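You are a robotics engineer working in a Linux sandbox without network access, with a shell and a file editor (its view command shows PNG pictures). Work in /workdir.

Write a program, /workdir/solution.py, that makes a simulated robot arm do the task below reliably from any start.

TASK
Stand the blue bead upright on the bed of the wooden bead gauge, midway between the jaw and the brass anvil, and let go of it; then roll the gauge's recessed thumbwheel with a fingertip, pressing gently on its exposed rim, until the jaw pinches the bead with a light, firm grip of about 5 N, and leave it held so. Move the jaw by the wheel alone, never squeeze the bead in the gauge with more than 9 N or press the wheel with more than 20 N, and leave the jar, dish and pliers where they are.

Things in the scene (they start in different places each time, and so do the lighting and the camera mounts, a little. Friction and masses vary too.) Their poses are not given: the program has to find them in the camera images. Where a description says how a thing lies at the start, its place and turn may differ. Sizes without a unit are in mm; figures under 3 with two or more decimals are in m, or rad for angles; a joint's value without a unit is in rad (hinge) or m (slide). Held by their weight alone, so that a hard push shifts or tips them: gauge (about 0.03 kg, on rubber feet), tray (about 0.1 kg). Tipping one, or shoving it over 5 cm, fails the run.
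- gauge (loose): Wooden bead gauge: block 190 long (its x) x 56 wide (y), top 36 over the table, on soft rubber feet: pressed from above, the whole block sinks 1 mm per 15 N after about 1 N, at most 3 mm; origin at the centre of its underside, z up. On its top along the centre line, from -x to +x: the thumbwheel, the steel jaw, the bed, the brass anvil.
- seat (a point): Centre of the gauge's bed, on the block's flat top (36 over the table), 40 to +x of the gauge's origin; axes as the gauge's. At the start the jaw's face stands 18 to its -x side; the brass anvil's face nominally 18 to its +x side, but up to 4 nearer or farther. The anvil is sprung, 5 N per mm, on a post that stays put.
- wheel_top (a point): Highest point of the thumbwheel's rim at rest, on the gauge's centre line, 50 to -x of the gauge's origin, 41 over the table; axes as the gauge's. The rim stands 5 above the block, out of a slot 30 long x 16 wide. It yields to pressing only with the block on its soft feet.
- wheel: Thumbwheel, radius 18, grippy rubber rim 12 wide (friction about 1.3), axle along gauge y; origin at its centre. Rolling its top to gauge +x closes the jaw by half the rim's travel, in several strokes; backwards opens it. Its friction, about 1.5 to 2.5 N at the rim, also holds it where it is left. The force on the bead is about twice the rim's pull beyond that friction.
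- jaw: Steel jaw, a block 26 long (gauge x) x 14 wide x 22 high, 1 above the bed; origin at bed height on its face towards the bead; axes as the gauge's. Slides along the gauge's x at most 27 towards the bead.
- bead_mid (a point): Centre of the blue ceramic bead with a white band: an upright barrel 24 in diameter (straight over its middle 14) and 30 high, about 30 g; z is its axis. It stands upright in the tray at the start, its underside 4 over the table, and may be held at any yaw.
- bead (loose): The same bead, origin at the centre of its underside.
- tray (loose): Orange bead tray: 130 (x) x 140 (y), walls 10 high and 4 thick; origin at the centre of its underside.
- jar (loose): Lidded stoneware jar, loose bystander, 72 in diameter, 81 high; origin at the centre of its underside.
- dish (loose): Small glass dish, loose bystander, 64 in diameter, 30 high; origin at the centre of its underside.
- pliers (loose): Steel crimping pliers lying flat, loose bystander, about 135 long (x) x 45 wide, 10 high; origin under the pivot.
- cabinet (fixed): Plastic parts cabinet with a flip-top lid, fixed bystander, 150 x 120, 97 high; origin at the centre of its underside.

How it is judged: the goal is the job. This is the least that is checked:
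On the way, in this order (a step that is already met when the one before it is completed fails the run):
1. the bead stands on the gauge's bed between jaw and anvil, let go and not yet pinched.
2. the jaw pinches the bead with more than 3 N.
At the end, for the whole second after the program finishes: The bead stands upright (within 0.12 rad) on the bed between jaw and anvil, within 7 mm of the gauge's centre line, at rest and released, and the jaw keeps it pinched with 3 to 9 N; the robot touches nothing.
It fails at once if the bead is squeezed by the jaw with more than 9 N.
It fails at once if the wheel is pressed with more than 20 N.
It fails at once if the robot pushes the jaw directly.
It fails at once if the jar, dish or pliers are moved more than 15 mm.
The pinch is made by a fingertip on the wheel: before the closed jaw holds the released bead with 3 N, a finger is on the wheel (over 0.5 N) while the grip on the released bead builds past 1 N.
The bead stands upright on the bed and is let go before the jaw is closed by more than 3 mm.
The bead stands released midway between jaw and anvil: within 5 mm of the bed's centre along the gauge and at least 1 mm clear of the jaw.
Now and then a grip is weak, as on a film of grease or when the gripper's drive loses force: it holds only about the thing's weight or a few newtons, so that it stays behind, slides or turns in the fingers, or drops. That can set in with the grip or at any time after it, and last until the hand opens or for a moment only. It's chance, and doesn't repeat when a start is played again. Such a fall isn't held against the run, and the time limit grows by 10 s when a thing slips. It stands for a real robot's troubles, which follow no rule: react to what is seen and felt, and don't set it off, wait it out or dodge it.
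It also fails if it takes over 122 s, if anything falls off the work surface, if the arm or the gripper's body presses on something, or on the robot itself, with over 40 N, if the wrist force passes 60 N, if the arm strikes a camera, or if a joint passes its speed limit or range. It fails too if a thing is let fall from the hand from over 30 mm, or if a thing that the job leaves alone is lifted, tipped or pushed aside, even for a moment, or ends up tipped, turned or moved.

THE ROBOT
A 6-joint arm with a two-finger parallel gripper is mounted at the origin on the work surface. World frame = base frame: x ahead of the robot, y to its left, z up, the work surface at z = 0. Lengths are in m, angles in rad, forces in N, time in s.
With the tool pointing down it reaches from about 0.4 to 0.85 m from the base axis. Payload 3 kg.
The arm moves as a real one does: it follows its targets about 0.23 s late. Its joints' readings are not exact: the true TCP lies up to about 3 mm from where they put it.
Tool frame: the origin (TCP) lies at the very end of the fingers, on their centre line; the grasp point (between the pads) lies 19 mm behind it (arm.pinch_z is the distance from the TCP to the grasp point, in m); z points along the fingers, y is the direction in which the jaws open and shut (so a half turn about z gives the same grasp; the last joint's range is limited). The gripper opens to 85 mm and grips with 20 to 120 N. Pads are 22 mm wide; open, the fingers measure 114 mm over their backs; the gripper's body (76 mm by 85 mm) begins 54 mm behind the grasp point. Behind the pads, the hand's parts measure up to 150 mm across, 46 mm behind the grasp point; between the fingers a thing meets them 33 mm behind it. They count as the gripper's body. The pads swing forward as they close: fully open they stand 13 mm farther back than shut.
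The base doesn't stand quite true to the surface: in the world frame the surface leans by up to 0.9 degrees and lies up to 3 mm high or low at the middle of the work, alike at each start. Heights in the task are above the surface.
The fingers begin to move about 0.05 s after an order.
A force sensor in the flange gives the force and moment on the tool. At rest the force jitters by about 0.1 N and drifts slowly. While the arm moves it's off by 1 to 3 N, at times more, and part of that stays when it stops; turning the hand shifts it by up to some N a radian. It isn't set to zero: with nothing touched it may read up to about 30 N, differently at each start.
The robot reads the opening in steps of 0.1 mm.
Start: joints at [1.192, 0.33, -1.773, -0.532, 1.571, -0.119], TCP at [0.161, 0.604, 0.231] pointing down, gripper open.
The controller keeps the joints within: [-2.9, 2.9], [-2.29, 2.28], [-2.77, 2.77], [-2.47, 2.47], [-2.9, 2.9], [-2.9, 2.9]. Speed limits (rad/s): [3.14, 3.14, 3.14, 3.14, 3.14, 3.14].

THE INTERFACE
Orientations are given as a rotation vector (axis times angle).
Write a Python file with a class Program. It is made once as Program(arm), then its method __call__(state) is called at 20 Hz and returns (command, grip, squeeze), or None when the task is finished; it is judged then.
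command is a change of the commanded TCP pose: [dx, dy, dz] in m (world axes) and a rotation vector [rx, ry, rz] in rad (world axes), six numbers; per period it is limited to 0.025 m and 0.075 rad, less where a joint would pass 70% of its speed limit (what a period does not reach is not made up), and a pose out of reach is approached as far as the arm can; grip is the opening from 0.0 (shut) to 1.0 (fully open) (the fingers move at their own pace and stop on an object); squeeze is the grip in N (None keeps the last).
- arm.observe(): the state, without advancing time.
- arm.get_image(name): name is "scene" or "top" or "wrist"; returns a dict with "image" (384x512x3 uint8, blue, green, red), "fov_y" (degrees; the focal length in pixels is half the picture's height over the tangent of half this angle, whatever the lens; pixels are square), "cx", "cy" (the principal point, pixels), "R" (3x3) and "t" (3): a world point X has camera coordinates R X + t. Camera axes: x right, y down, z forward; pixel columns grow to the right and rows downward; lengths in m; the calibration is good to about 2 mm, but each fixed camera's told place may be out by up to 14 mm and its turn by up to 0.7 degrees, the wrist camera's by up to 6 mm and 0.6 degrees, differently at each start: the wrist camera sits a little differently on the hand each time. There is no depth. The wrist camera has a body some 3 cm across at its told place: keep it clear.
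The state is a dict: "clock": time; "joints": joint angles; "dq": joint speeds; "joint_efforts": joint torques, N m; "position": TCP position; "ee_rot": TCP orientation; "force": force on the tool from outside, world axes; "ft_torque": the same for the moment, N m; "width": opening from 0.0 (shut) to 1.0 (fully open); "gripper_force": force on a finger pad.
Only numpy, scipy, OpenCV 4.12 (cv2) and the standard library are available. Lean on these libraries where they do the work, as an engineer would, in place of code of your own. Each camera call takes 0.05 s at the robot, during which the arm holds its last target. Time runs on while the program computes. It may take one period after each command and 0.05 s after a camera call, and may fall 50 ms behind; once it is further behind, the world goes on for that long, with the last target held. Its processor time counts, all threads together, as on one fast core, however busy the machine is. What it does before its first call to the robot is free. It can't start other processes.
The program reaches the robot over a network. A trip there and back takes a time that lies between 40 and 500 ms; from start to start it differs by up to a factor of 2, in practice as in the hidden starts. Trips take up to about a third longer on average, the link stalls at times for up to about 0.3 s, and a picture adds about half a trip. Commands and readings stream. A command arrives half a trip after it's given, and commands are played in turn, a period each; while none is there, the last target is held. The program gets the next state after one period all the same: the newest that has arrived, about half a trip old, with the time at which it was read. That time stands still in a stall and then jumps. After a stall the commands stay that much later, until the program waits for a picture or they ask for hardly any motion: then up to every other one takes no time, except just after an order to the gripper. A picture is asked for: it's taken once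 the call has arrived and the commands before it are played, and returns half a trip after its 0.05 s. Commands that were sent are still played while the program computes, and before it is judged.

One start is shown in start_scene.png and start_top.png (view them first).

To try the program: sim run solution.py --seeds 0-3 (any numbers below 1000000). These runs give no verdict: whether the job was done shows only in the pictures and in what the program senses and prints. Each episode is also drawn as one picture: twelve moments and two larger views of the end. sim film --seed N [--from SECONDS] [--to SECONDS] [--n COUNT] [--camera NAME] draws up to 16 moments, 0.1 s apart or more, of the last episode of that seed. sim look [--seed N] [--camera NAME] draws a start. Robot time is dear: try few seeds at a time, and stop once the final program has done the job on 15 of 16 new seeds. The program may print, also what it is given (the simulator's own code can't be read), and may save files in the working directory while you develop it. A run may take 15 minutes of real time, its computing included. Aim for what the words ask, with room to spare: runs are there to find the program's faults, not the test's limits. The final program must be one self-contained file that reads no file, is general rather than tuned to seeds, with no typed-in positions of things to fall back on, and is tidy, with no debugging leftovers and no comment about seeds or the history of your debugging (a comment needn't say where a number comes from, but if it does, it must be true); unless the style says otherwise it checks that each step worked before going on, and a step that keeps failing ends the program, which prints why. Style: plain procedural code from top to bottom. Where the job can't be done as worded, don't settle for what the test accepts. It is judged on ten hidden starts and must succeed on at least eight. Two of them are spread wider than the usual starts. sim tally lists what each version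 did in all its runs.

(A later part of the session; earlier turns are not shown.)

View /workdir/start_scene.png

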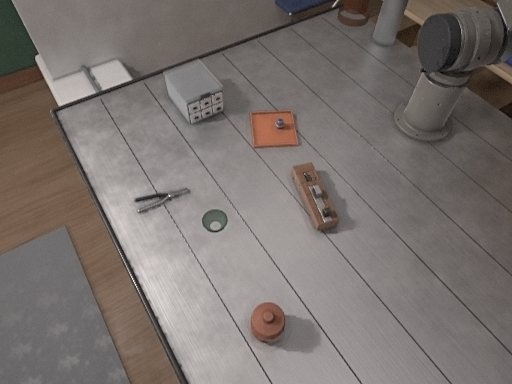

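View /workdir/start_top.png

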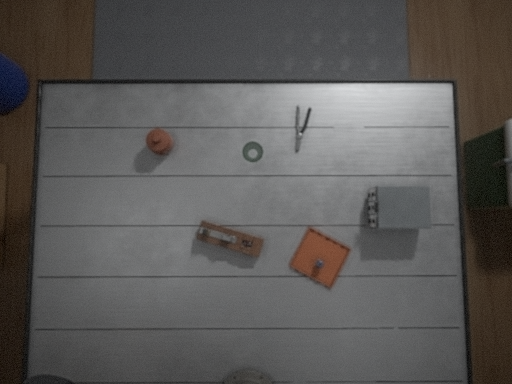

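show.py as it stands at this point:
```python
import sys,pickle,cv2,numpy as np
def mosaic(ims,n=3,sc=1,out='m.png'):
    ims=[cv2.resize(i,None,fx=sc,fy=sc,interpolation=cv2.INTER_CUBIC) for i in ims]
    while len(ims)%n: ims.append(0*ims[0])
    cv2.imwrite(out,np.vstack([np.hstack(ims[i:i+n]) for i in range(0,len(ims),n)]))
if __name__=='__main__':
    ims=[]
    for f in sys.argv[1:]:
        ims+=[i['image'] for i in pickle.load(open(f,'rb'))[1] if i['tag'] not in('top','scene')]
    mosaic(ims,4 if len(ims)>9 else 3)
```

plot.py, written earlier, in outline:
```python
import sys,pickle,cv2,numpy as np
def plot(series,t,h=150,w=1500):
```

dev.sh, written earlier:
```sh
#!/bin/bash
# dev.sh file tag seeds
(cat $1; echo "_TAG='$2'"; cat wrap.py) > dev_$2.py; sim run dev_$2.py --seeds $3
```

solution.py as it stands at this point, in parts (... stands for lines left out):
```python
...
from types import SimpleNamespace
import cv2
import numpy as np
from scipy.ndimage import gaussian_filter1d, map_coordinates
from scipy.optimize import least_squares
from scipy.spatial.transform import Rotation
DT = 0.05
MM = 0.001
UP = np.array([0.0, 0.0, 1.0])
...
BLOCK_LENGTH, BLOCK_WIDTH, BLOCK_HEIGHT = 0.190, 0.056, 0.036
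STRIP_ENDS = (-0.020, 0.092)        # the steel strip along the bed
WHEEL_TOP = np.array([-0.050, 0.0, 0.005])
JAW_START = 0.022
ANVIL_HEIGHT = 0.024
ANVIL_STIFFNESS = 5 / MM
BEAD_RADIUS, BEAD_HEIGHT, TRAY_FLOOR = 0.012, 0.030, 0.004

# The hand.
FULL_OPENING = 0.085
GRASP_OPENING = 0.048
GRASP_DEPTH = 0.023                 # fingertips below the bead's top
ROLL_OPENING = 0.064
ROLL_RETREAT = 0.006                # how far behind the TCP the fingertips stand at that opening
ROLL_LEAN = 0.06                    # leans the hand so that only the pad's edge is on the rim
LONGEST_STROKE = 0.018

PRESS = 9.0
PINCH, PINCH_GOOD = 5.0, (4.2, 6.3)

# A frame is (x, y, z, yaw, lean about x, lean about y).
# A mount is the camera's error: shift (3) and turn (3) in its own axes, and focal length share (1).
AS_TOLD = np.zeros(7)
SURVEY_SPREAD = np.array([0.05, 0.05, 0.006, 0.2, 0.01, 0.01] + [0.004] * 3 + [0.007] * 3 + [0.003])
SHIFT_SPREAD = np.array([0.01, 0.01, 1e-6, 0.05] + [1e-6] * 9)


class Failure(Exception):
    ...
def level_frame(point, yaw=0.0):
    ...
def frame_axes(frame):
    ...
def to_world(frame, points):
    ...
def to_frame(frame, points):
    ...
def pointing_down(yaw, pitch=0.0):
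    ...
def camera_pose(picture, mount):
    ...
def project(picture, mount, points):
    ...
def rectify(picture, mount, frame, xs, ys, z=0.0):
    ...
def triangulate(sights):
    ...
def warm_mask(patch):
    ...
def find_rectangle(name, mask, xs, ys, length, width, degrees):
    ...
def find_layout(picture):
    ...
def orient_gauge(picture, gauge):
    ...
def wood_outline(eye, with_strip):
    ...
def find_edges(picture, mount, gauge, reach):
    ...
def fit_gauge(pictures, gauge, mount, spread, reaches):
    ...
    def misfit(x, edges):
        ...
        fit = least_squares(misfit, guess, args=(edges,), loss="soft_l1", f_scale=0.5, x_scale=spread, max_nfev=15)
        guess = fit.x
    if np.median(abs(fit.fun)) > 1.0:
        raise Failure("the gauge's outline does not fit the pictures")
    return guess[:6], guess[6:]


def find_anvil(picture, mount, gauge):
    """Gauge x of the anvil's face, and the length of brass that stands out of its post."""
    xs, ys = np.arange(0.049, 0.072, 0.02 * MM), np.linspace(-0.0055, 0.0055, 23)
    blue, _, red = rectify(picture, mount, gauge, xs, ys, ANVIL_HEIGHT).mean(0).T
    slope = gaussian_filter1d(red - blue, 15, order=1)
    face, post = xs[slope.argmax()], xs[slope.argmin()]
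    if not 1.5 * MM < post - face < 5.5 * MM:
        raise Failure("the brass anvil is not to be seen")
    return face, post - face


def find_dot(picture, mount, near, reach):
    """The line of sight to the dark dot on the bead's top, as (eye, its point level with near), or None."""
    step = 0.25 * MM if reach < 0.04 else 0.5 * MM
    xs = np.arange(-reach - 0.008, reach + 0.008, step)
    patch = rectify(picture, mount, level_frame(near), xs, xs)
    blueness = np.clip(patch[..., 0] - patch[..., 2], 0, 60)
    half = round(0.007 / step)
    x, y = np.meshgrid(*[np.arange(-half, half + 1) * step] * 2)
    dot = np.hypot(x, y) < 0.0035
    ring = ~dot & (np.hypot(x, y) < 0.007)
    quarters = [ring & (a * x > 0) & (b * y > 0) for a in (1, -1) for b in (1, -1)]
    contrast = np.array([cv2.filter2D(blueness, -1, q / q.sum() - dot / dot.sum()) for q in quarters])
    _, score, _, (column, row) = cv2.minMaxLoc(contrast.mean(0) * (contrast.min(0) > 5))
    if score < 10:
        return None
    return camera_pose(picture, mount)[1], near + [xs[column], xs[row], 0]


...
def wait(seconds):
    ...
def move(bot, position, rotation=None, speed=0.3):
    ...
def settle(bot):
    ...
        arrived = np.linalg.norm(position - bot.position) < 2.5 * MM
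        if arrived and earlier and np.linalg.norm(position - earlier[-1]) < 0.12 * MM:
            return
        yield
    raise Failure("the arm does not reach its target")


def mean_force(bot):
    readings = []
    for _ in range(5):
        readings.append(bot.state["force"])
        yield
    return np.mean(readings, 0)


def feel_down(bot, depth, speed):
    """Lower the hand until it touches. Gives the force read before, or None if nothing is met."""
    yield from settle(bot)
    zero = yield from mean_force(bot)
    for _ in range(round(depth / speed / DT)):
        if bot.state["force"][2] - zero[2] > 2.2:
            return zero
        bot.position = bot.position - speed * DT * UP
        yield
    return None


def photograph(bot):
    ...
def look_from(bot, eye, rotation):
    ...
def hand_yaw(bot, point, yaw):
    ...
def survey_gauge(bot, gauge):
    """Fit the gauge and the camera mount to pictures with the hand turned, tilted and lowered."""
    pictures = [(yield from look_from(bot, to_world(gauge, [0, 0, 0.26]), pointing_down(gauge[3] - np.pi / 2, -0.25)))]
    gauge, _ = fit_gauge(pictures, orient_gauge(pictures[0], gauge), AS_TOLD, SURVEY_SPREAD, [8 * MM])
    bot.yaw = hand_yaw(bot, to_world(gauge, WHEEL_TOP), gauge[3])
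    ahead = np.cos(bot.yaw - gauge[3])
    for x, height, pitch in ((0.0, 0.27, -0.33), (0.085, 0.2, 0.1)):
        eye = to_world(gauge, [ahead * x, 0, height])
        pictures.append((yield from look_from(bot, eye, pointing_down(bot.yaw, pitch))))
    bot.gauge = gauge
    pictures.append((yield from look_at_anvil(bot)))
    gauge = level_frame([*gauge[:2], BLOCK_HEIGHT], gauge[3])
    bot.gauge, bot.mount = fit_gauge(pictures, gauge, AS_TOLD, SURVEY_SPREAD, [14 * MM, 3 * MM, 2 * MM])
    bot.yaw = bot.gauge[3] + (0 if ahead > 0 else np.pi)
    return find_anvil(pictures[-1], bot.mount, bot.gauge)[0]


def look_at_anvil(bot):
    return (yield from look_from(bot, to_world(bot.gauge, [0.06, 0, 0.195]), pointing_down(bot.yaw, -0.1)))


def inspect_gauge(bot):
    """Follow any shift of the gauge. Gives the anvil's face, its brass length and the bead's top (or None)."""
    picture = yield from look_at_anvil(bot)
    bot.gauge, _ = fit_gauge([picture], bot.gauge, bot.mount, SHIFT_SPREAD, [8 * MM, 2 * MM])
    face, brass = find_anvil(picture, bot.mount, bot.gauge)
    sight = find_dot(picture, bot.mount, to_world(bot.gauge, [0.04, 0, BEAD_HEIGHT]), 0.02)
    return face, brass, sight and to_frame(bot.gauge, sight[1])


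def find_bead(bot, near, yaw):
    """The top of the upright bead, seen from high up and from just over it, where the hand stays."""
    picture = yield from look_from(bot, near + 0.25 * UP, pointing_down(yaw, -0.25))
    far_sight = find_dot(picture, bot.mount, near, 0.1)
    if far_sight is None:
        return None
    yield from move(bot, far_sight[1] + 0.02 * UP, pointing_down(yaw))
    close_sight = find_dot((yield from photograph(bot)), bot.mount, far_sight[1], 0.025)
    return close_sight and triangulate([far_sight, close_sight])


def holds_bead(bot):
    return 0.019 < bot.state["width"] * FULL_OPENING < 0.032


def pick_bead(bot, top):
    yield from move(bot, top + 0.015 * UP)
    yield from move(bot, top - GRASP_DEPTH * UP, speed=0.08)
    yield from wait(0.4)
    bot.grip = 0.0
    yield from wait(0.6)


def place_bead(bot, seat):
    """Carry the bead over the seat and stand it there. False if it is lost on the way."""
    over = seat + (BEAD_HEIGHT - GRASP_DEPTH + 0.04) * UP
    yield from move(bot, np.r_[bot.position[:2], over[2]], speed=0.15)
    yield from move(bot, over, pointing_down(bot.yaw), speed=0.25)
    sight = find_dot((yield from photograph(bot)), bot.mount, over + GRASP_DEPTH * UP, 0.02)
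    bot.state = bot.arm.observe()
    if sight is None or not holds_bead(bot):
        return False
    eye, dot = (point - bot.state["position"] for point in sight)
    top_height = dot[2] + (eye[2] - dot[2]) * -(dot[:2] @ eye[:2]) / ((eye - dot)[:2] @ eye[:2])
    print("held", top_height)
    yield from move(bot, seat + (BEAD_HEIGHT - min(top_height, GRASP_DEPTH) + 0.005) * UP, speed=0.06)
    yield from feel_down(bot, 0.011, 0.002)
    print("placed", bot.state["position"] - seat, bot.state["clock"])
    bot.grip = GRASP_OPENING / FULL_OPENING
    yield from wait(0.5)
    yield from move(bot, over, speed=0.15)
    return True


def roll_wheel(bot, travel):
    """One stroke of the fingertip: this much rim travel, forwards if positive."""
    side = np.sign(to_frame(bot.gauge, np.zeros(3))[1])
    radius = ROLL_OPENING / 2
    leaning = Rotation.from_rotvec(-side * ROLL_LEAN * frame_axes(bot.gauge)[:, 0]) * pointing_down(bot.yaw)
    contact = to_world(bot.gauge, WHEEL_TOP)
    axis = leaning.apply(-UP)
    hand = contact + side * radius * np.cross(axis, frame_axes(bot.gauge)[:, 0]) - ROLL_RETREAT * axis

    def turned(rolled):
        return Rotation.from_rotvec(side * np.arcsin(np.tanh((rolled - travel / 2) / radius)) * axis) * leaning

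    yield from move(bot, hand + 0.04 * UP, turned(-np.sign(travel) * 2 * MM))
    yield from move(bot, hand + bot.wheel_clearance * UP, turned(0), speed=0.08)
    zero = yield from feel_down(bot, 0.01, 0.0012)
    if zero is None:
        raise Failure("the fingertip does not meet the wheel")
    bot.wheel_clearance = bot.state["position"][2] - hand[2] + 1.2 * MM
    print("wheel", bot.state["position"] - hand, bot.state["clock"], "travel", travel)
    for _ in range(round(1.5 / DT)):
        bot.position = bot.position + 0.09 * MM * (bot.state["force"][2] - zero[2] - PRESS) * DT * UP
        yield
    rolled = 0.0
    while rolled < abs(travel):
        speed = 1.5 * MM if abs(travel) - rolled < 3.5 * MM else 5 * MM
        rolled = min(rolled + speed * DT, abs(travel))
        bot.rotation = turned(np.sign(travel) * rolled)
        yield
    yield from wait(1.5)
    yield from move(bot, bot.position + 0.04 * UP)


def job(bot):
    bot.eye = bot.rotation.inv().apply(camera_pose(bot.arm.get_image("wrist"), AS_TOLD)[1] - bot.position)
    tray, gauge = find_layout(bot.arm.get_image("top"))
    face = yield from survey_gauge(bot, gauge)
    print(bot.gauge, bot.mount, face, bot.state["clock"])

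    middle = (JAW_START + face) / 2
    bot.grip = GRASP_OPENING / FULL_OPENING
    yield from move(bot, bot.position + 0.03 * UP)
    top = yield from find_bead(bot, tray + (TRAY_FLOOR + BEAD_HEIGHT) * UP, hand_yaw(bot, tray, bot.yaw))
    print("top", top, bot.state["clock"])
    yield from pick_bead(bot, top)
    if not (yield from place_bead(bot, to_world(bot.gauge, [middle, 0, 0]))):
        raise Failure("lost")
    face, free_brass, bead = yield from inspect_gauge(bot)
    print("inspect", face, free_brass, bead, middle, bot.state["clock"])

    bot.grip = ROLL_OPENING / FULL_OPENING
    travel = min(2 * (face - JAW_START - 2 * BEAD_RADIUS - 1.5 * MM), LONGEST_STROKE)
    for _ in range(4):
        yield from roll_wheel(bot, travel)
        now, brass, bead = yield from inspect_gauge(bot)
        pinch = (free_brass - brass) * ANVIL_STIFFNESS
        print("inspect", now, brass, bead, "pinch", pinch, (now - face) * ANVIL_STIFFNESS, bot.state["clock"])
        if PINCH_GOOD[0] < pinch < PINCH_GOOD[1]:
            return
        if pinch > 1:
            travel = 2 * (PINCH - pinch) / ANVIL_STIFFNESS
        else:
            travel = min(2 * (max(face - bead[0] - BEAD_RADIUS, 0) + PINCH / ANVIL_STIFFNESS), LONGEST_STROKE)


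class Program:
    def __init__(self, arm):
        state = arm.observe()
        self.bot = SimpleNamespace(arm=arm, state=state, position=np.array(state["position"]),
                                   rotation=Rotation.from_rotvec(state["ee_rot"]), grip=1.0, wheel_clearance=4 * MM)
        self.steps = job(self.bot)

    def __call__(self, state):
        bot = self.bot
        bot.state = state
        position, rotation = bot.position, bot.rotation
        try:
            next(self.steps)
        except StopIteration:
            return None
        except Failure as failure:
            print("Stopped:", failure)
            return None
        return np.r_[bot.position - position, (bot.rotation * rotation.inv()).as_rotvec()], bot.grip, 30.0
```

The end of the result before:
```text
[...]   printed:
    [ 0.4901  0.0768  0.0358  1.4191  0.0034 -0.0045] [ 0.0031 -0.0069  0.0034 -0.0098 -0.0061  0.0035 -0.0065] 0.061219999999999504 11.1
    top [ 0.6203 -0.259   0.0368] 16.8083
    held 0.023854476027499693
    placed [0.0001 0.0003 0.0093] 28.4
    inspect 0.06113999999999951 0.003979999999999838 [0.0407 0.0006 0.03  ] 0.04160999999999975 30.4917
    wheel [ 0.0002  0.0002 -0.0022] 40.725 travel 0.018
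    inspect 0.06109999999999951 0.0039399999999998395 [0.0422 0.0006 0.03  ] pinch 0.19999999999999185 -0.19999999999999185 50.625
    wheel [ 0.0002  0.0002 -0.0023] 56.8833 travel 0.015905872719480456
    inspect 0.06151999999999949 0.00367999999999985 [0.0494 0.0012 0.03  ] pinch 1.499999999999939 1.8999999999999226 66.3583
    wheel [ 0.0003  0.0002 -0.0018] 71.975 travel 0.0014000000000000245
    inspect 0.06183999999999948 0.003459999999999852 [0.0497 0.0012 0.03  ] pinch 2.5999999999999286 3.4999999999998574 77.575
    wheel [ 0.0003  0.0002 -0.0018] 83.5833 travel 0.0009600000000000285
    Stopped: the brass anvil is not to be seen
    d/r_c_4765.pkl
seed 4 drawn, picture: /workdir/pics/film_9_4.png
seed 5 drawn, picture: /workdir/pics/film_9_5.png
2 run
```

```bash
cd /workdir; python3 plot.py d/r_c_6892.pkl 51 85 d/r_c_4765.pkl 53 88; cp m.png m2.png; cat > a7.py <<'E'
from solution import *
from show import mosaic
import pickle,sys
out=[]
for f in sys.argv[1:]:
    log,ims,v=pickle.load(open(f,'rb'))
    for im in [ims[5]]+ims[-5:]:
        xs,ys=np.arange(.04,.082,.0001),np.arange(-.013,.013,.0001)
        out.append(rectify(im,v['mount'],v['gauge'],xs,ys,.024).clip(0,255).astype('u1'))
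mosaic(out,3,1.3)
E
python3 a7.py d/r_c_6892.pkl d/r_c_4765.pkl
```

View /workdir/m2.png

View /workdir/m.png

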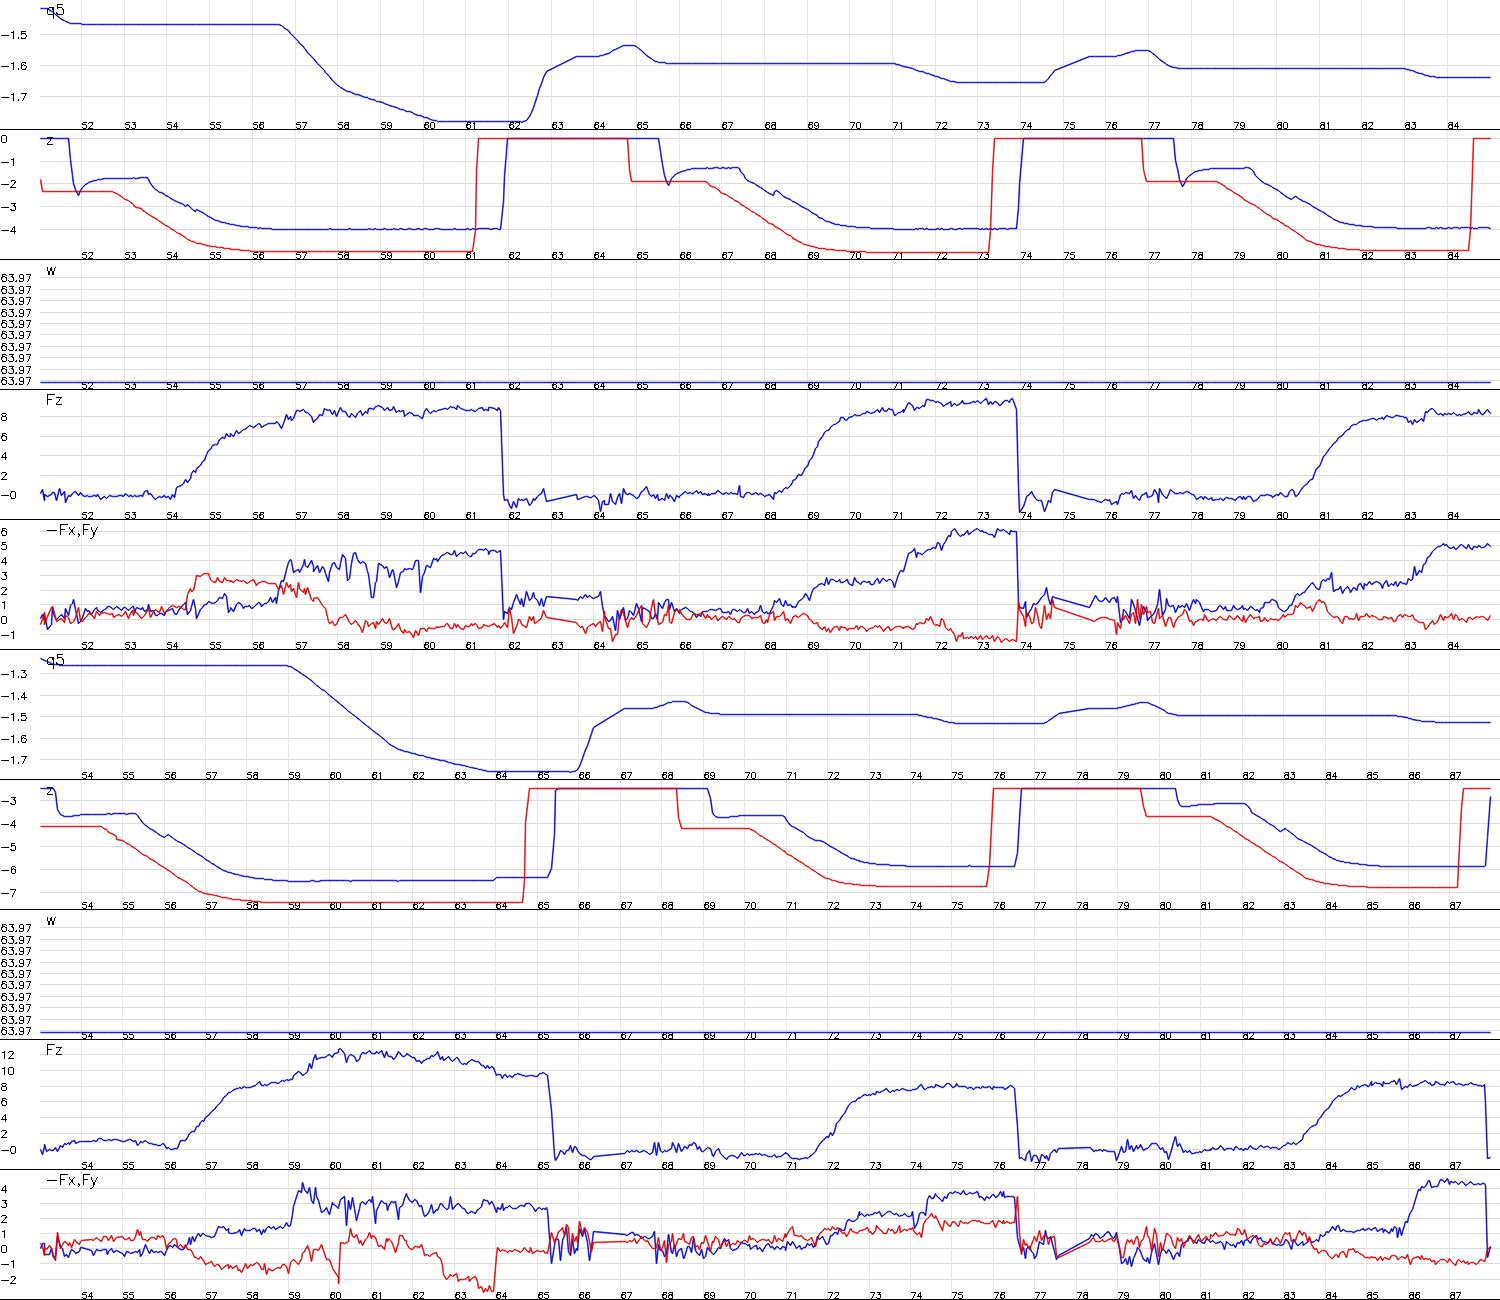

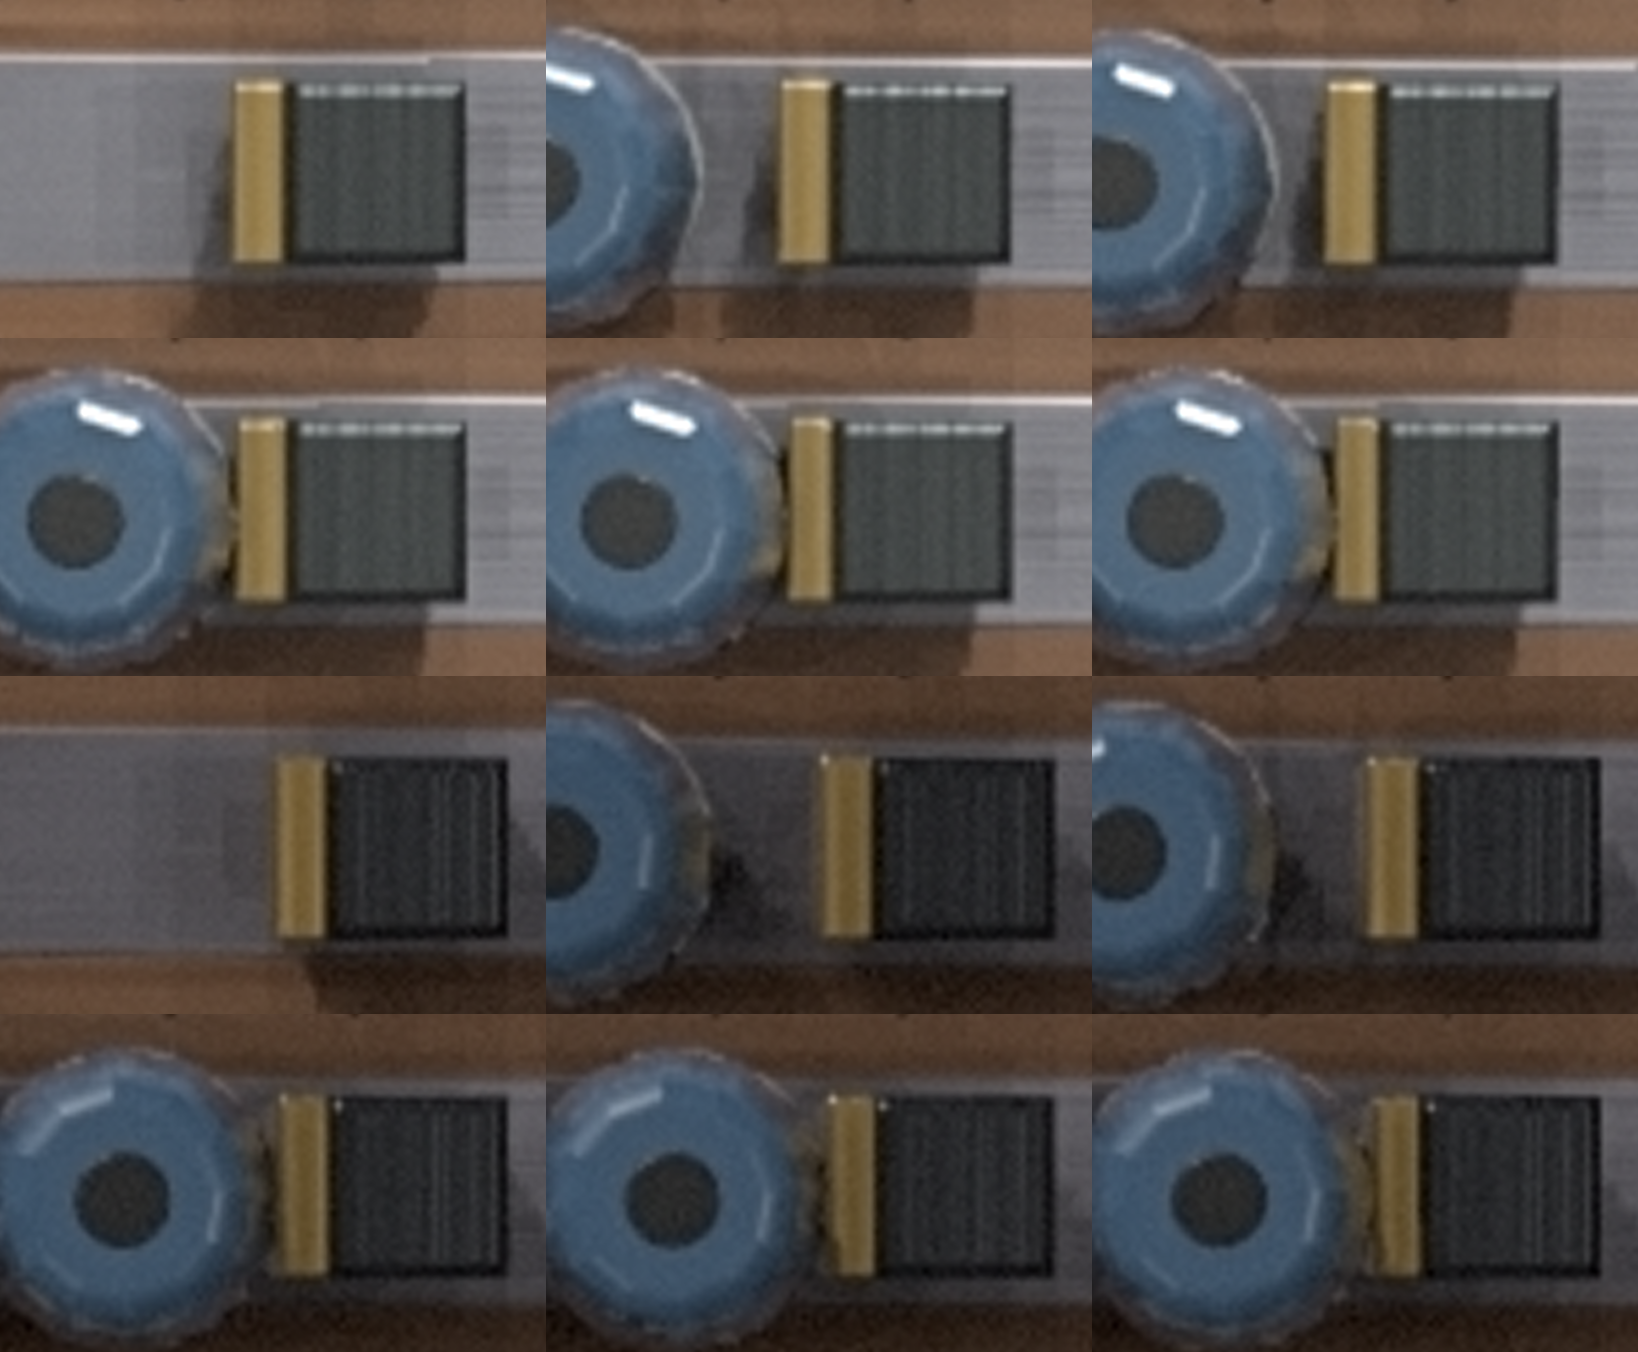

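```bash
cd /workdir; cat > a8.py <<'E'
from solution import *
import pickle,sys
np.set_printoptions(precision=2,suppress=True,linewidth=200)
def meas(im,m,g):
    xs=np.arange(.049,.086,.00002); o=[]
    for ys in (np.linspace(-.0055,.0055,23),np.r_[np.linspace(-.006,-.004,6),np.linspace(.004,.006,6)],np.linspace(-.006,-.004,6),np.linspace(.004,.006,6)):
        b,gr,r=rectify(im,m,g,xs,ys,.024).mean(0).T
        s=gaussian_filter1d(r-b,15,order=1); k=s.argmin(); lo=max(k-250,0); o.append(xs[lo+s[lo:k].argmax()])
    o.append(xs[k]); s=gaussian_filter1d(r+gr+b,15,order=1); o.append(xs[k+500+s[k+500:k+800].argmax()])
    return np.array(o)*1e3
def dot(im,m,g):
    c=to_frame(g,find_dot(im,m,to_world(g,[.04,0,.03]),.02)[1]); xs=np.arange(-.005,.005,.00005)
    p=rectify(im,m,g,c[0]+xs,c[1]+xs,.03)[...,0]; r=np.hypot(xs,xs[:,None]); a,b=p[r<.002].mean(),p[(r>.0045)].mean(); w=np.clip((b-p)/(b-a),0,1)*(r<.0047)
    return (c[0]+(w*xs).sum()/w.sum())*1e3
for f in sys.argv[1:]:
    log,ims,v=pickle.load(open(f,'rb'))
    for im in ims[-5:]:
        g,_=fit_gauge([im],v['gauge'],v['mount'],SHIFT_SPREAD,[.008,.002])
        print(meas(im,v['mount'],g),'%.2f'%dot(im,v['mount'],g),g[:2]*1e3,g[3]*1e3)
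from plot import plot
S=[]
for f,t0,t1 in(('d/r_c_6892.pkl',51,85),('d/r_c_4765.pkl',53,88)):
    log,ims,v=pickle.load(open(f,'rb')); L=[l for l in log if t0<l['clock']<t1]
    F=np.array([l['force'] for l in L])@frame_axes(v['gauge']); M=np.array([l['ft_torque'] for l in L])@frame_axes(v['gauge']); F-=F[20:40].mean(0); M-=M[20:40].mean(0)
    S.append(plot([('Fx,Mz',[-F[:,0],-M[:,2]/.032]),('Fx,My',[-F[:,0],M[:,1]/.17])],np.array([l['clock'] for l in L]),250))
cv2.imwrite('m.png',np.vstack(S))
E
python3 a8.py d/r_c_6892.pkl d/r_c_4765.pkl
```

View /workdir/m.png

```text
[57.94 57.96 57.96 57.94 61.84 75.78] 39.41 [538.05 -58.31] 1281.7463245485496
[57.9  57.9  57.92 57.86 61.8  75.8 ] 41.78 [537.97 -58.26] 1280.763630065306
[58.16 58.2  58.16 58.24 61.98 75.84] 46.09 [537.97 -58.25] 1280.5624279135905
[58.66 58.7  58.66 58.78 62.04 75.88] 46.69 [537.95 -58.27] 1280.3328079821601
[58.68 58.7  58.64 58.8  62.06 75.82] 46.68 [537.97 -58.26] 1280.2965088950455
[61.14 61.12 61.1  61.14 65.16 79.18] 40.82 [490.22  76.89] 1421.3589107388934
[61.08 61.08 61.12 61.06 65.04 79.14] 42.37 [490.16  76.95] 1420.2533994910937
[61.52 61.46 61.5  61.42 65.2  79.1 ] 49.49 [490.15  76.98] 1419.8916858713255
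[61.86 61.8  61.74 61.86 65.34 79.12] 49.85 [490.14  76.93] 1420.0285026987008
[61.94 61.9  61.86 61.96 65.24 79.12] 49.90 [490.14  76.93] 1420.0927081873801
```

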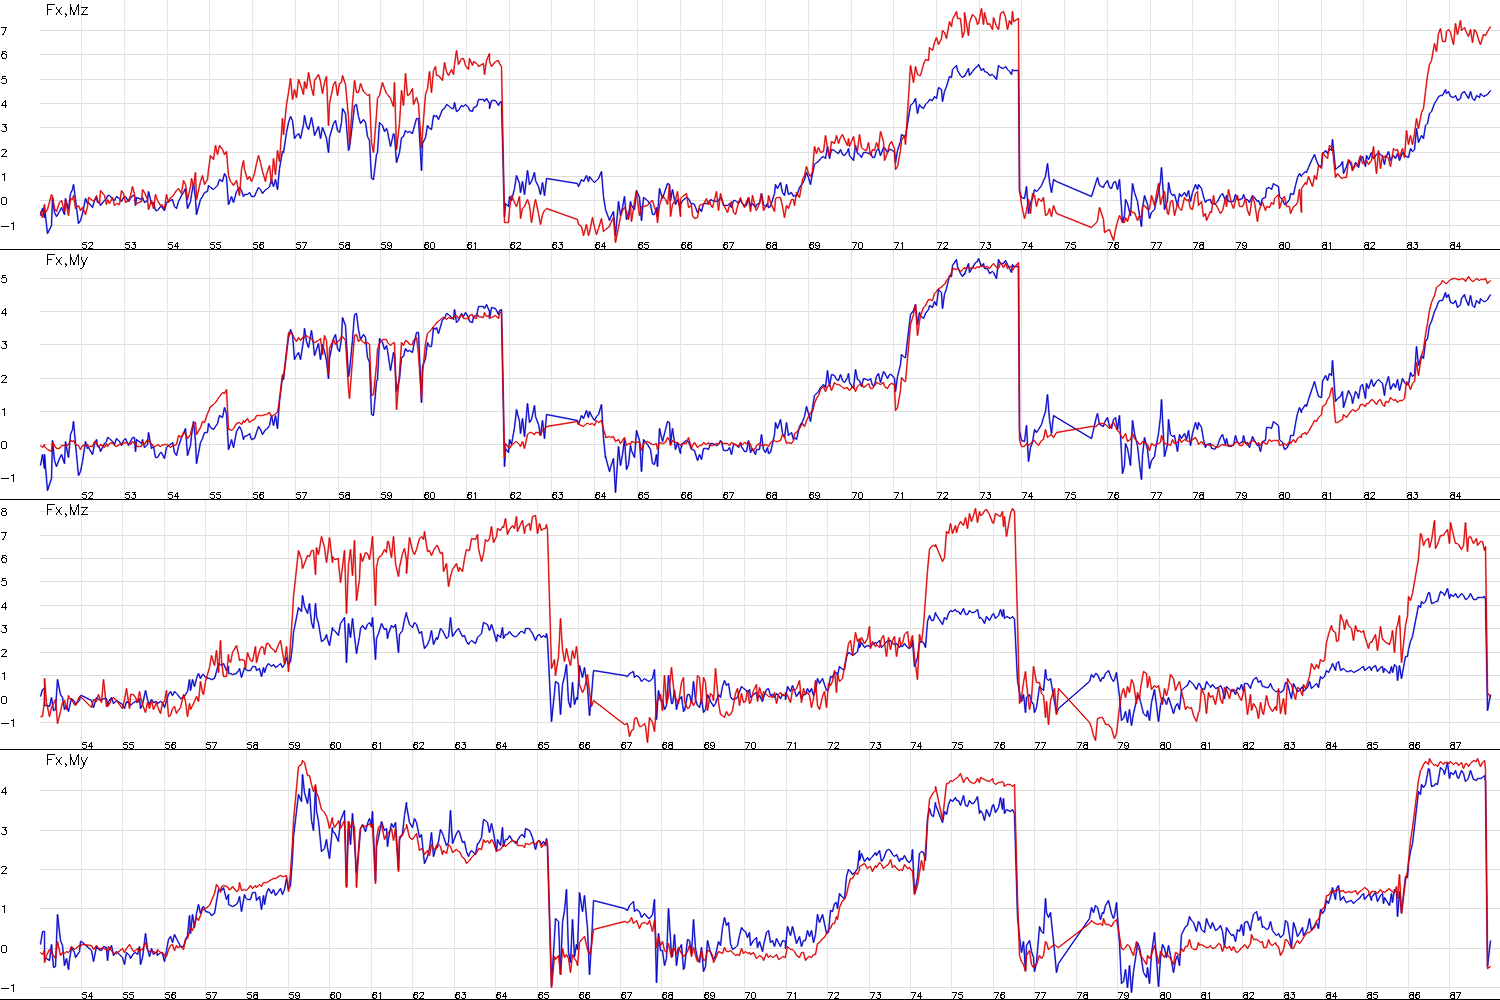

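```bash
cd /workdir; python3 - <<'E'
s=open('solution.py').read()
def sub(a,b,new):
    global s
    i=s.index(a); j=s.index(b,i); s=s[:i]+new+s[j:]
sub("GRASP_OPENING =","# A frame is",'''GRASP_OPENING = 0.044
GRASP_DEPTH = 0.022                 # fingertips below the bead's top
REGRASP_DEPTH = 0.018               # keeps them above the tray's wall if the bead has fallen beside it
SQUEEZE = 30.0
ROLL_OPENING = 0.064
ROLL_RETREAT = 0.006                # how far behind the TCP the fingertips stand at that opening
ROLL_LEAN = 0.06                    # leans the hand so that the pad's inner edge bears on the rim
SENSOR_LEVER = 0.19                 # from the fingertip to the force sensor

# Rolling the wheel.
PRESS = 9.0
LONGEST_STROKE = 0.018
PINCH, PINCH_GOOD, PINCH_GUARD = 5.0, (4.3, 6.0), 6.4
LAST_STROKE_TIME = 106.0

''')
sub("def find_anvil","def find_dot",'''def find_anvil(picture, mount, gauge):
    """Gauge x of the anvil's face. It is measured off the centre line, where the bead mirrors the brass."""
    step = 0.02 * MM
    xs, ys = np.arange(0.049, 0.072, step), np.outer([-1, 1], np.linspace(0.004, 0.006, 6)).ravel()
    blue, _, red = rectify(picture, mount, gauge, xs, ys, ANVIL_HEIGHT).mean(0).T
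    slope = gaussian_filter1d(red - blue, 15, order=1)
    post = xs[slope.argmin()]
    face = xs[np.argmax(slope * ((xs > post - 5 * MM) & (xs < post)))]
    if not 1.5 * MM < post - face < 4.8 * MM:
        raise Failure("the brass anvil is not to be seen")
    return face


''')
s=s.replace("step = 0.25 * MM if reach < 0.04 else 0.5 * MM","step = 0.15 * MM if reach < 0.03 else 0.5 * MM")
s=s.replace("return find_anvil(pictures[-1], bot.mount, bot.gauge)[0]","return find_anvil(pictures[-1], bot.mount, bot.gauge)")
sub("def inspect_gauge","class Program",'''def inspect_gauge(bot):
    """Follow any shift of the gauge. Gives the anvil's face and the bead's top (or None) in its frame."""
    picture = yield from look_at_anvil(bot)
    bot.gauge, _ = fit_gauge([picture], bot.gauge, bot.mount, SHIFT_SPREAD, [8 * MM, 2 * MM])
    sight = find_dot(picture, bot.mount, to_world(bot.gauge, [0.042, 0, BEAD_HEIGHT]), 0.016)
    return find_anvil(picture, bot.mount, bot.gauge), sight and to_frame(bot.gauge, sight[1])


def find_bead(bot, places):
    """The top of the upright bead, seen from high over one of the places and then from just over it."""
    for place in places:
        yield from move(bot, np.r_[bot.position[:2], max(bot.position[2], 0.11)])
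        near = np.r_[place[:2], bot.gauge[2] - BLOCK_HEIGHT + BEAD_HEIGHT]
        picture = yield from look_from(bot, near + 0.26 * UP, pointing_down(hand_yaw(bot, near, bot.yaw), -0.25))
        far_sight = find_dot(picture, bot.mount, near, 0.13)
        if far_sight:
            break
    else:
        raise Failure("no upright bead is to be seen")
    eye, top = far_sight
    on_block = top + (eye - top) * BLOCK_HEIGHT / (eye - top)[2]
    x, y, _ = abs(to_frame(bot.gauge, on_block))
    yaw = bot.yaw
    if x < BLOCK_LENGTH / 2 and y < BLOCK_WIDTH / 2:
        top = on_block
    elif x < BLOCK_LENGTH / 2 + BEAD_RADIUS and y < BLOCK_WIDTH / 2 + 0.045:
        yaw = bot.gauge[3] - np.pi / 2
    rotation = pointing_down(hand_yaw(bot, top, yaw))
    yield from move(bot, np.r_[top[:2], 0.1], rotation)
    yield from move(bot, top + 0.02 * UP)
    close_sight = find_dot((yield from photograph(bot)), bot.mount, top, 0.02)
    if close_sight is None:
        raise Failure("the bead is not to be seen from close by")
    return triangulate([far_sight, close_sight])


def pick_bead(bot, top, depth):
    yield from move(bot, top + 0.015 * UP)
    yield from move(bot, top - depth * UP, speed=0.08)
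    yield from wait(0.4)
    bot.grip = 0.0
    yield from wait(0.5)


def fingers_empty(bot):
    return bot.state["width"] * FULL_OPENING < 1.5 * BEAD_RADIUS


def carry(bot, position, rotation, speed):
    """Move with the bead. Stops and gives False if the fingers close on nothing."""
    for _ in move(bot, position, rotation, speed):
        yield
        if fingers_empty(bot):
            return False
    return True


def place_bead(bot, seat, depth):
    """Carry the bead over the seat and stand it there. Gives False if it is lost on the way."""
    over = seat + (BEAD_HEIGHT - depth + 0.04) * UP
    if not ((yield from carry(bot, np.r_[bot.position[:2], over[2]], None, 0.15))
            and (yield from carry(bot, over, pointing_down(bot.yaw), 0.25))):
        return False
    sight = find_dot((yield from photograph(bot)), bot.mount, over + depth * UP, 0.016)
    bot.state = bot.arm.observe()
    if fingers_empty(bot):
        return False
    # The bead may have slid: its top is where the line of sight passes the hand's axis.
    held = 0.008
    if sight:
        eye, dot = (point - bot.state["position"] for point in sight)
        held = min(depth, dot[2] - (eye - dot)[2] * (dot[:2] @ eye[:2]) / ((eye - dot)[:2] @ eye[:2]))
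    yield from move(bot, seat + (BEAD_HEIGHT - held + 0.0055) * UP, speed=0.06)
    yield from feel_down(bot, 0.0105 + depth - held, 2 * MM)
    print("placed", held, bot.state["position"] - seat, bot.state["clock"], bot.state["width"] * 85)
    bot.grip = GRASP_OPENING / FULL_OPENING
    yield from wait(0.5)
    yield from move(bot, over, speed=0.15)
    return True


def stand_bead(bot, tray, face):
    """Stand the bead midway between jaw and anvil. Gives the place of the unloaded anvil's face."""
    places, depth = [tray], GRASP_DEPTH
    for _ in range(4):
        bot.grip = GRASP_OPENING / FULL_OPENING
        middle = np.array([(JAW_START + face) / 2, 0, 0])
        top = yield from find_bead(bot, places)
        print("top", top, bot.state["clock"])
        yield from pick_bead(bot, top, depth)
        if (yield from place_bead(bot, to_world(bot.gauge, middle), depth)):
            face, bead = yield from inspect_gauge(bot)
            print("inspect", face, bead, middle, bot.state["clock"])
            if bead is not None and np.all(abs(bead - middle)[:2] < [2.5 * MM, 3 * MM]):
                return face
            print("The bead does not stand midway on the bed.")
            lost = to_world(bot.gauge, middle)
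        else:
            print("The bead slipped from the fingers.")
            lost = bot.state["position"]
        places, depth = [lost, (tray + bot.gauge[:3]) / 2, bot.gauge[:3], tray], REGRASP_DEPTH
    raise Failure("the bead could not be stood on the bed")


def roll_wheel(bot, travel, most_pull):
    """One stroke of this much fingertip travel (forwards if positive), cut short if the rim's pull passes
    most_pull. The hand stands beside the wheel and turns about its own axis. Gives the typical pull."""
    along, across, _ = frame_axes(bot.gauge).T
    side = np.sign(to_frame(bot.gauge, np.zeros(3))[1])
    radius = ROLL_OPENING / 2
    leaning = Rotation.from_rotvec(-side * ROLL_LEAN * along) * pointing_down(bot.yaw)
    axis = leaning.apply(-UP)
    hand = to_world(bot.gauge, WHEEL_TOP) + side * radius * np.cross(axis, along) - ROLL_RETREAT * axis

    def turned(rolled):
        offset = np.sign(travel) * rolled - travel / 2
        return Rotation.from_rotvec(side * np.arcsin(np.tanh(offset / radius)) * axis) * leaning

    # Come in turning the stroke's way, which takes up the last joint's friction.
    yield from move(bot, hand + 0.035 * UP, turned(-2 * MM))
    yield from move(bot, hand + bot.wheel_clearance * UP, turned(0), speed=0.07)
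    zero = yield from feel_down(bot, 0.01, 1.2 * MM)
    if zero is None:
        raise Failure("the fingertip does not meet the wheel")
    bot.wheel_clearance = bot.state["position"][2] - hand[2] + 1.2 * MM
    print("wheel", bot.state["position"] - hand, bot.state["clock"], "travel", travel)
    for _ in range(round(1.3 / DT)):
        bot.position = bot.position + 0.09 * MM * ((wrench(bot) - zero)[2] - PRESS) * DT * UP
        yield

    rolled, pulls = 0.0, []
    while rolled < abs(travel):
        pulls.append((wrench(bot) - zero)[3:] @ across / SENSOR_LEVER)
        if np.mean(pulls[-3:]) > most_pull or (wrench(bot) - zero)[2] > 16:
            print("The stroke is cut short: the forces are high.")
            break
        pinching = most_pull < np.inf and abs(travel) - rolled < 3 * MM
        rolled = min(rolled + (1.2 if pinching else 6) * MM * DT, abs(travel))
        bot.rotation = turned(rolled)
        yield
    yield from wait(0.7)
    print("  pull", np.median(pulls[len(pulls) // 2:]), (wrench(bot) - zero)[3:] @ across / SENSOR_LEVER, "press", (wrench(bot) - zero)[2])
    yield from move(bot, bot.position + 0.035 * UP)
    return np.median(pulls[len(pulls) // 2:])


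def pinch_bead(bot, free_face):
    """Roll the wheel stroke by stroke, looking after each, until the anvil has given way by the wanted force."""
    bot.grip = ROLL_OPENING / FULL_OPENING
    # The first stroke stops short of any pinch, so its pull is the wheel's friction.
    gap = free_face - JAW_START - 2 * BEAD_RADIUS
    friction = yield from roll_wheel(bot, min(2 * (gap - 1.5 * MM), LONGEST_STROKE), np.inf)
    slack = 0.8 * MM  # fingertip travel that goes into bending finger, rubber and feet
    travel = before = None
    while True:
        face, bead = yield from inspect_gauge(bot)
        if bead is None or abs(bead[1]) > 6 * MM:
            raise Failure("the bead no longer stands between jaw and anvil")
        # How far the anvil is pushed back; while the bead has not reached it, minus the gap left.
        closure = face - free_face
        if closure < 0.25 * MM:
            closure = min(closure, bead[0] + BEAD_RADIUS - free_face)
        pinch = max(closure, 0) * ANVIL_STIFFNESS
        print("inspect", face - free_face, bead[0] + BEAD_RADIUS - free_face, bead[1], "pinch", pinch, bot.state["clock"])
        if PINCH_GOOD[0] < pinch < PINCH_GOOD[1]:
            return pinch
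        if bot.state["clock"] > LAST_STROKE_TIME:
            raise Failure(f"no time for another stroke; the pinch is {pinch:.1f} N")
        if travel and 0 < travel < 4 * MM:
            slack = np.clip(travel - 2 * (closure - before), 0.4 * MM, 1.5 * MM)
        rim = 2 * (PINCH / ANVIL_STIFFNESS - closure)
        travel = min(rim + slack, LONGEST_STROKE) if rim > 0 else rim
        before = closure
        yield from roll_wheel(bot, travel, friction + PINCH_GUARD / 2)


def job(bot):
    bot.eye = bot.rotation.inv().apply(camera_pose(bot.arm.get_image("wrist"), AS_TOLD)[1] - bot.position)
    tray, gauge = find_layout(bot.arm.get_image("top"))
    face = yield from survey_gauge(bot, gauge)
    print(bot.gauge, bot.mount, face, bot.state["clock"])
    face = yield from stand_bead(bot, tray, face)
    pinch = yield from pinch_bead(bot, face)
    print(f"Done: the jaw holds the bead with about {pinch:.1f} N.")


''')
sub("def mean_force","def feel_down",'''def wrench(bot):
    return np.r_[bot.state["force"], bot.state["ft_torque"]]


''')
s=s.replace('''    zero = yield from mean_force(bot)
''','''    readings = []
    for _ in range(5):
        readings.append(wrench(bot))
        yield
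    zero = np.mean(readings, 0)
''').replace("Gives the force read before","Gives the wrench read before").replace("bot.grip, 30.0","bot.grip, SQUEEZE")
open('solution.py','w').write(s)
E
./dev.sh solution.py d 6-9
```

```text
seed 6: ran (71.71 s, 0.37 s of it while the program computed)
  peaks (forces smoothed over 0.04 s; joint_speed as a share of its limit): {'wrist_N': 11.11, 'joint_speed': 0.44}
  printed:
    [ 0.5415 -0.1652  0.0349  1.4883 -0.0044  0.0034] [ 0.0047  0.0012 -0.0041 -0.004  -0.0121  0.0018 -0.0079] 0.058239999999999625 11.6667
    top [0.5376 0.1351 0.0319] 17.05
    placed 0.021156690240446044 [0.     0.0003 0.0085] 28.8417 22.462295081967213
    inspect 0.058219999999999626 [0.0404 0.0012 0.03  ] [0.0401 0.     0.    ] 31.0
    wheel [-0.0001  0.0003 -0.0012] 39.5 travel 0.018
      pull 2.489178964041689 0.33807767560340457 press 4.441406349023687
    inspect 3.999999999999837e-05 -0.0046299622539156746 0.0013207556176203466 pinch 0.0 46.1167
    wheel [ 0.0002  0.0001 -0.0009] 51.2 travel 0.01205992450783135
      pull 2.6797418157339026 1.554979981591981 press 7.6675933104031175
    inspect 0.00033999999999998615 0.00047735388935021134 0.0014411994665820373 pinch 1.6999999999999307 58.675
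    wheel [ 0.0003  0.0001 -0.0008] 64.1583 travel 0.0021200000000000277
      pull 3.8329633167873864 4.869986581265656 press 9.055785115915326
    inspect 0.0008799999999999641 0.0010879017246771053 0.0013400548628542505 pinch 4.399999999999821 69.625
    Done: the jaw holds the bead with about 4.4 N.
    d/r_d_7470.pkl
seed 7: ran (70.38 s, 0.39 s of it while the program computed)
  peaks (forces smoothed over 0.04 s; joint_speed as a share of its limit): {'wrist_N': 12.13, 'joint_speed': 0.47}
  printed:
    [ 0.4571  0.234   0.0333  1.3728 -0.0097 -0.0025] [-0.002  -0.0008 -0.0006 -0.0111  0.0019 -0.0103 -0.0045] 0.05789999999999964 9.825
    top [ 0.5612 -0.2123  0.0344] 16.1583
    placed 0.022 [0.     0.0004 0.0112] 27.6667 22.25526932084309
    inspect 0.05789999999999964 [ 0.0386 -0.0001  0.03  ] [0.0399 0.     0.    ] 29.7583
    wheel [ 0.0002  0.0001 -0.0007] 38.425 travel 0.018
      pull 2.9271078346517885 1.5865733160831035 press 6.691046761882273
    inspect -1.9999999999999185e-05 -0.0035764536535660904 -8.838171218108753e-05 pinch 0.0 45.05
    wheel [ 0.0002  0.0003 -0.0002] 50.275 travel 0.009952907307132181
      pull 2.9585104410889236 4.221622111900548 press 7.9216970504070865
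    inspect 0.0005999999999999756 0.0005711401031538652 -0.00017982687802591427 pinch 2.999999999999878 57.4417
    wheel [ 0.0002  0.0003 -0.0001] 63.2667 travel 0.0016000000000000489
      pull 2.847523744030908 5.339707072711597 press 8.481723841350947
    inspect 0.0008999999999999633 0.0008947408253459979 -0.0002668043991556289 pinch 4.499999999999817 68.275
    Done: the jaw holds the bead with about 4.5 N.
    d/r_d_2097.pkl
seed 8: ran (29.78 s, 0.33 s of it while the program computed)
  peaks (forces smoothed over 0.04 s; joint_speed as a share of its limit): {'wrist_N': 4.07, 'joint_speed': 0.47}
  printed:
    [ 0.4998 -0.1326  0.0362  1.7651 -0.0031 -0.0086] [-0.0014  0.      0.003  -0.0105  0.0003 -0.0012 -0.0003] 0.055559999999999735 12.4167
    top [0.4823 0.1015 0.0361] 17.6
    Stopped: the arm does not reach its target
    d/r_d_3208.pkl
seed 9: ran (82.03 s, 0.42 s of it while the program computed)
  peaks (forces smoothed over 0.04 s; joint_speed as a share of its limit): {'wrist_N': 11.95, 'joint_speed': 0.45}
  printed:
    [ 0.6419  0.1171  0.0355  1.7659 -0.0005  0.    ] [ 0.0039  0.0009 -0.0024  0.0031 -0.0046  0.0005 -0.0111] 0.06155999999999949 11.2333
    top [ 0.5549 -0.1415  0.0353] 16.9083
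    placed 0.022 [0.0001 0.0002 0.0112] 27.5583 22.358782201405152
    inspect 0.06153999999999949 [0.0406 0.0006 0.03  ] [0.0418 0.     0.    ] 29.6583
    wheel [-0.      0.0002 -0.0011] 38.2417 travel 0.018
      pull 2.6624098938252536 1.314991160766382 press 7.677877813758771
    inspect 1.9999999999999185e-05 -0.007452652504642991 0.00044144129287411894 pinch 0.0 44.875
    wheel [ 0.0002  0.0002 -0.001 ] 50.4583 travel 0.017705305009285983
      pull 2.1329323703749914 1.868021930437734 press 6.856331754204275
    inspect 0.00033999999999998615 0.0002264996719448173 -0.00016269346111422514 pinch 1.6999999999999307 58.9083
    wheel [ 0.      0.0002 -0.0006] 64.075 travel 0.0021200000000000277
      pull 3.0960653359401946 4.2463243982759336 press 7.462567506376632
    inspect 0.000859999999999965 0.0008442545567179036 -0.00012945893060452253 pinch 4.299999999999825 69.5333
    wheel [ 0.0003  0.0002 -0.0005] 75.0333 travel 0.0013600000000001402
      pull 1.244279534445583 4.807645580504676 press 8.474686203597582
    inspect 0.0010399999999999507 0.0009914007043155745 -0.00015869947928300794 pinch 5.199999999999753 79.8
    Done: the jaw holds the bead with about 5.2 N.
    d/r_d_9528.pkl
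seed 6 drawn, picture: /workdir/pics/film_13_6.png
seed 7 drawn, picture: /workdir/pics/film_13_7.png
seed 8 drawn, picture: /workdir/pics/film_13_8.png
seed 9 drawn, picture: /workdir/pics/film_13_9.png
4 run
```

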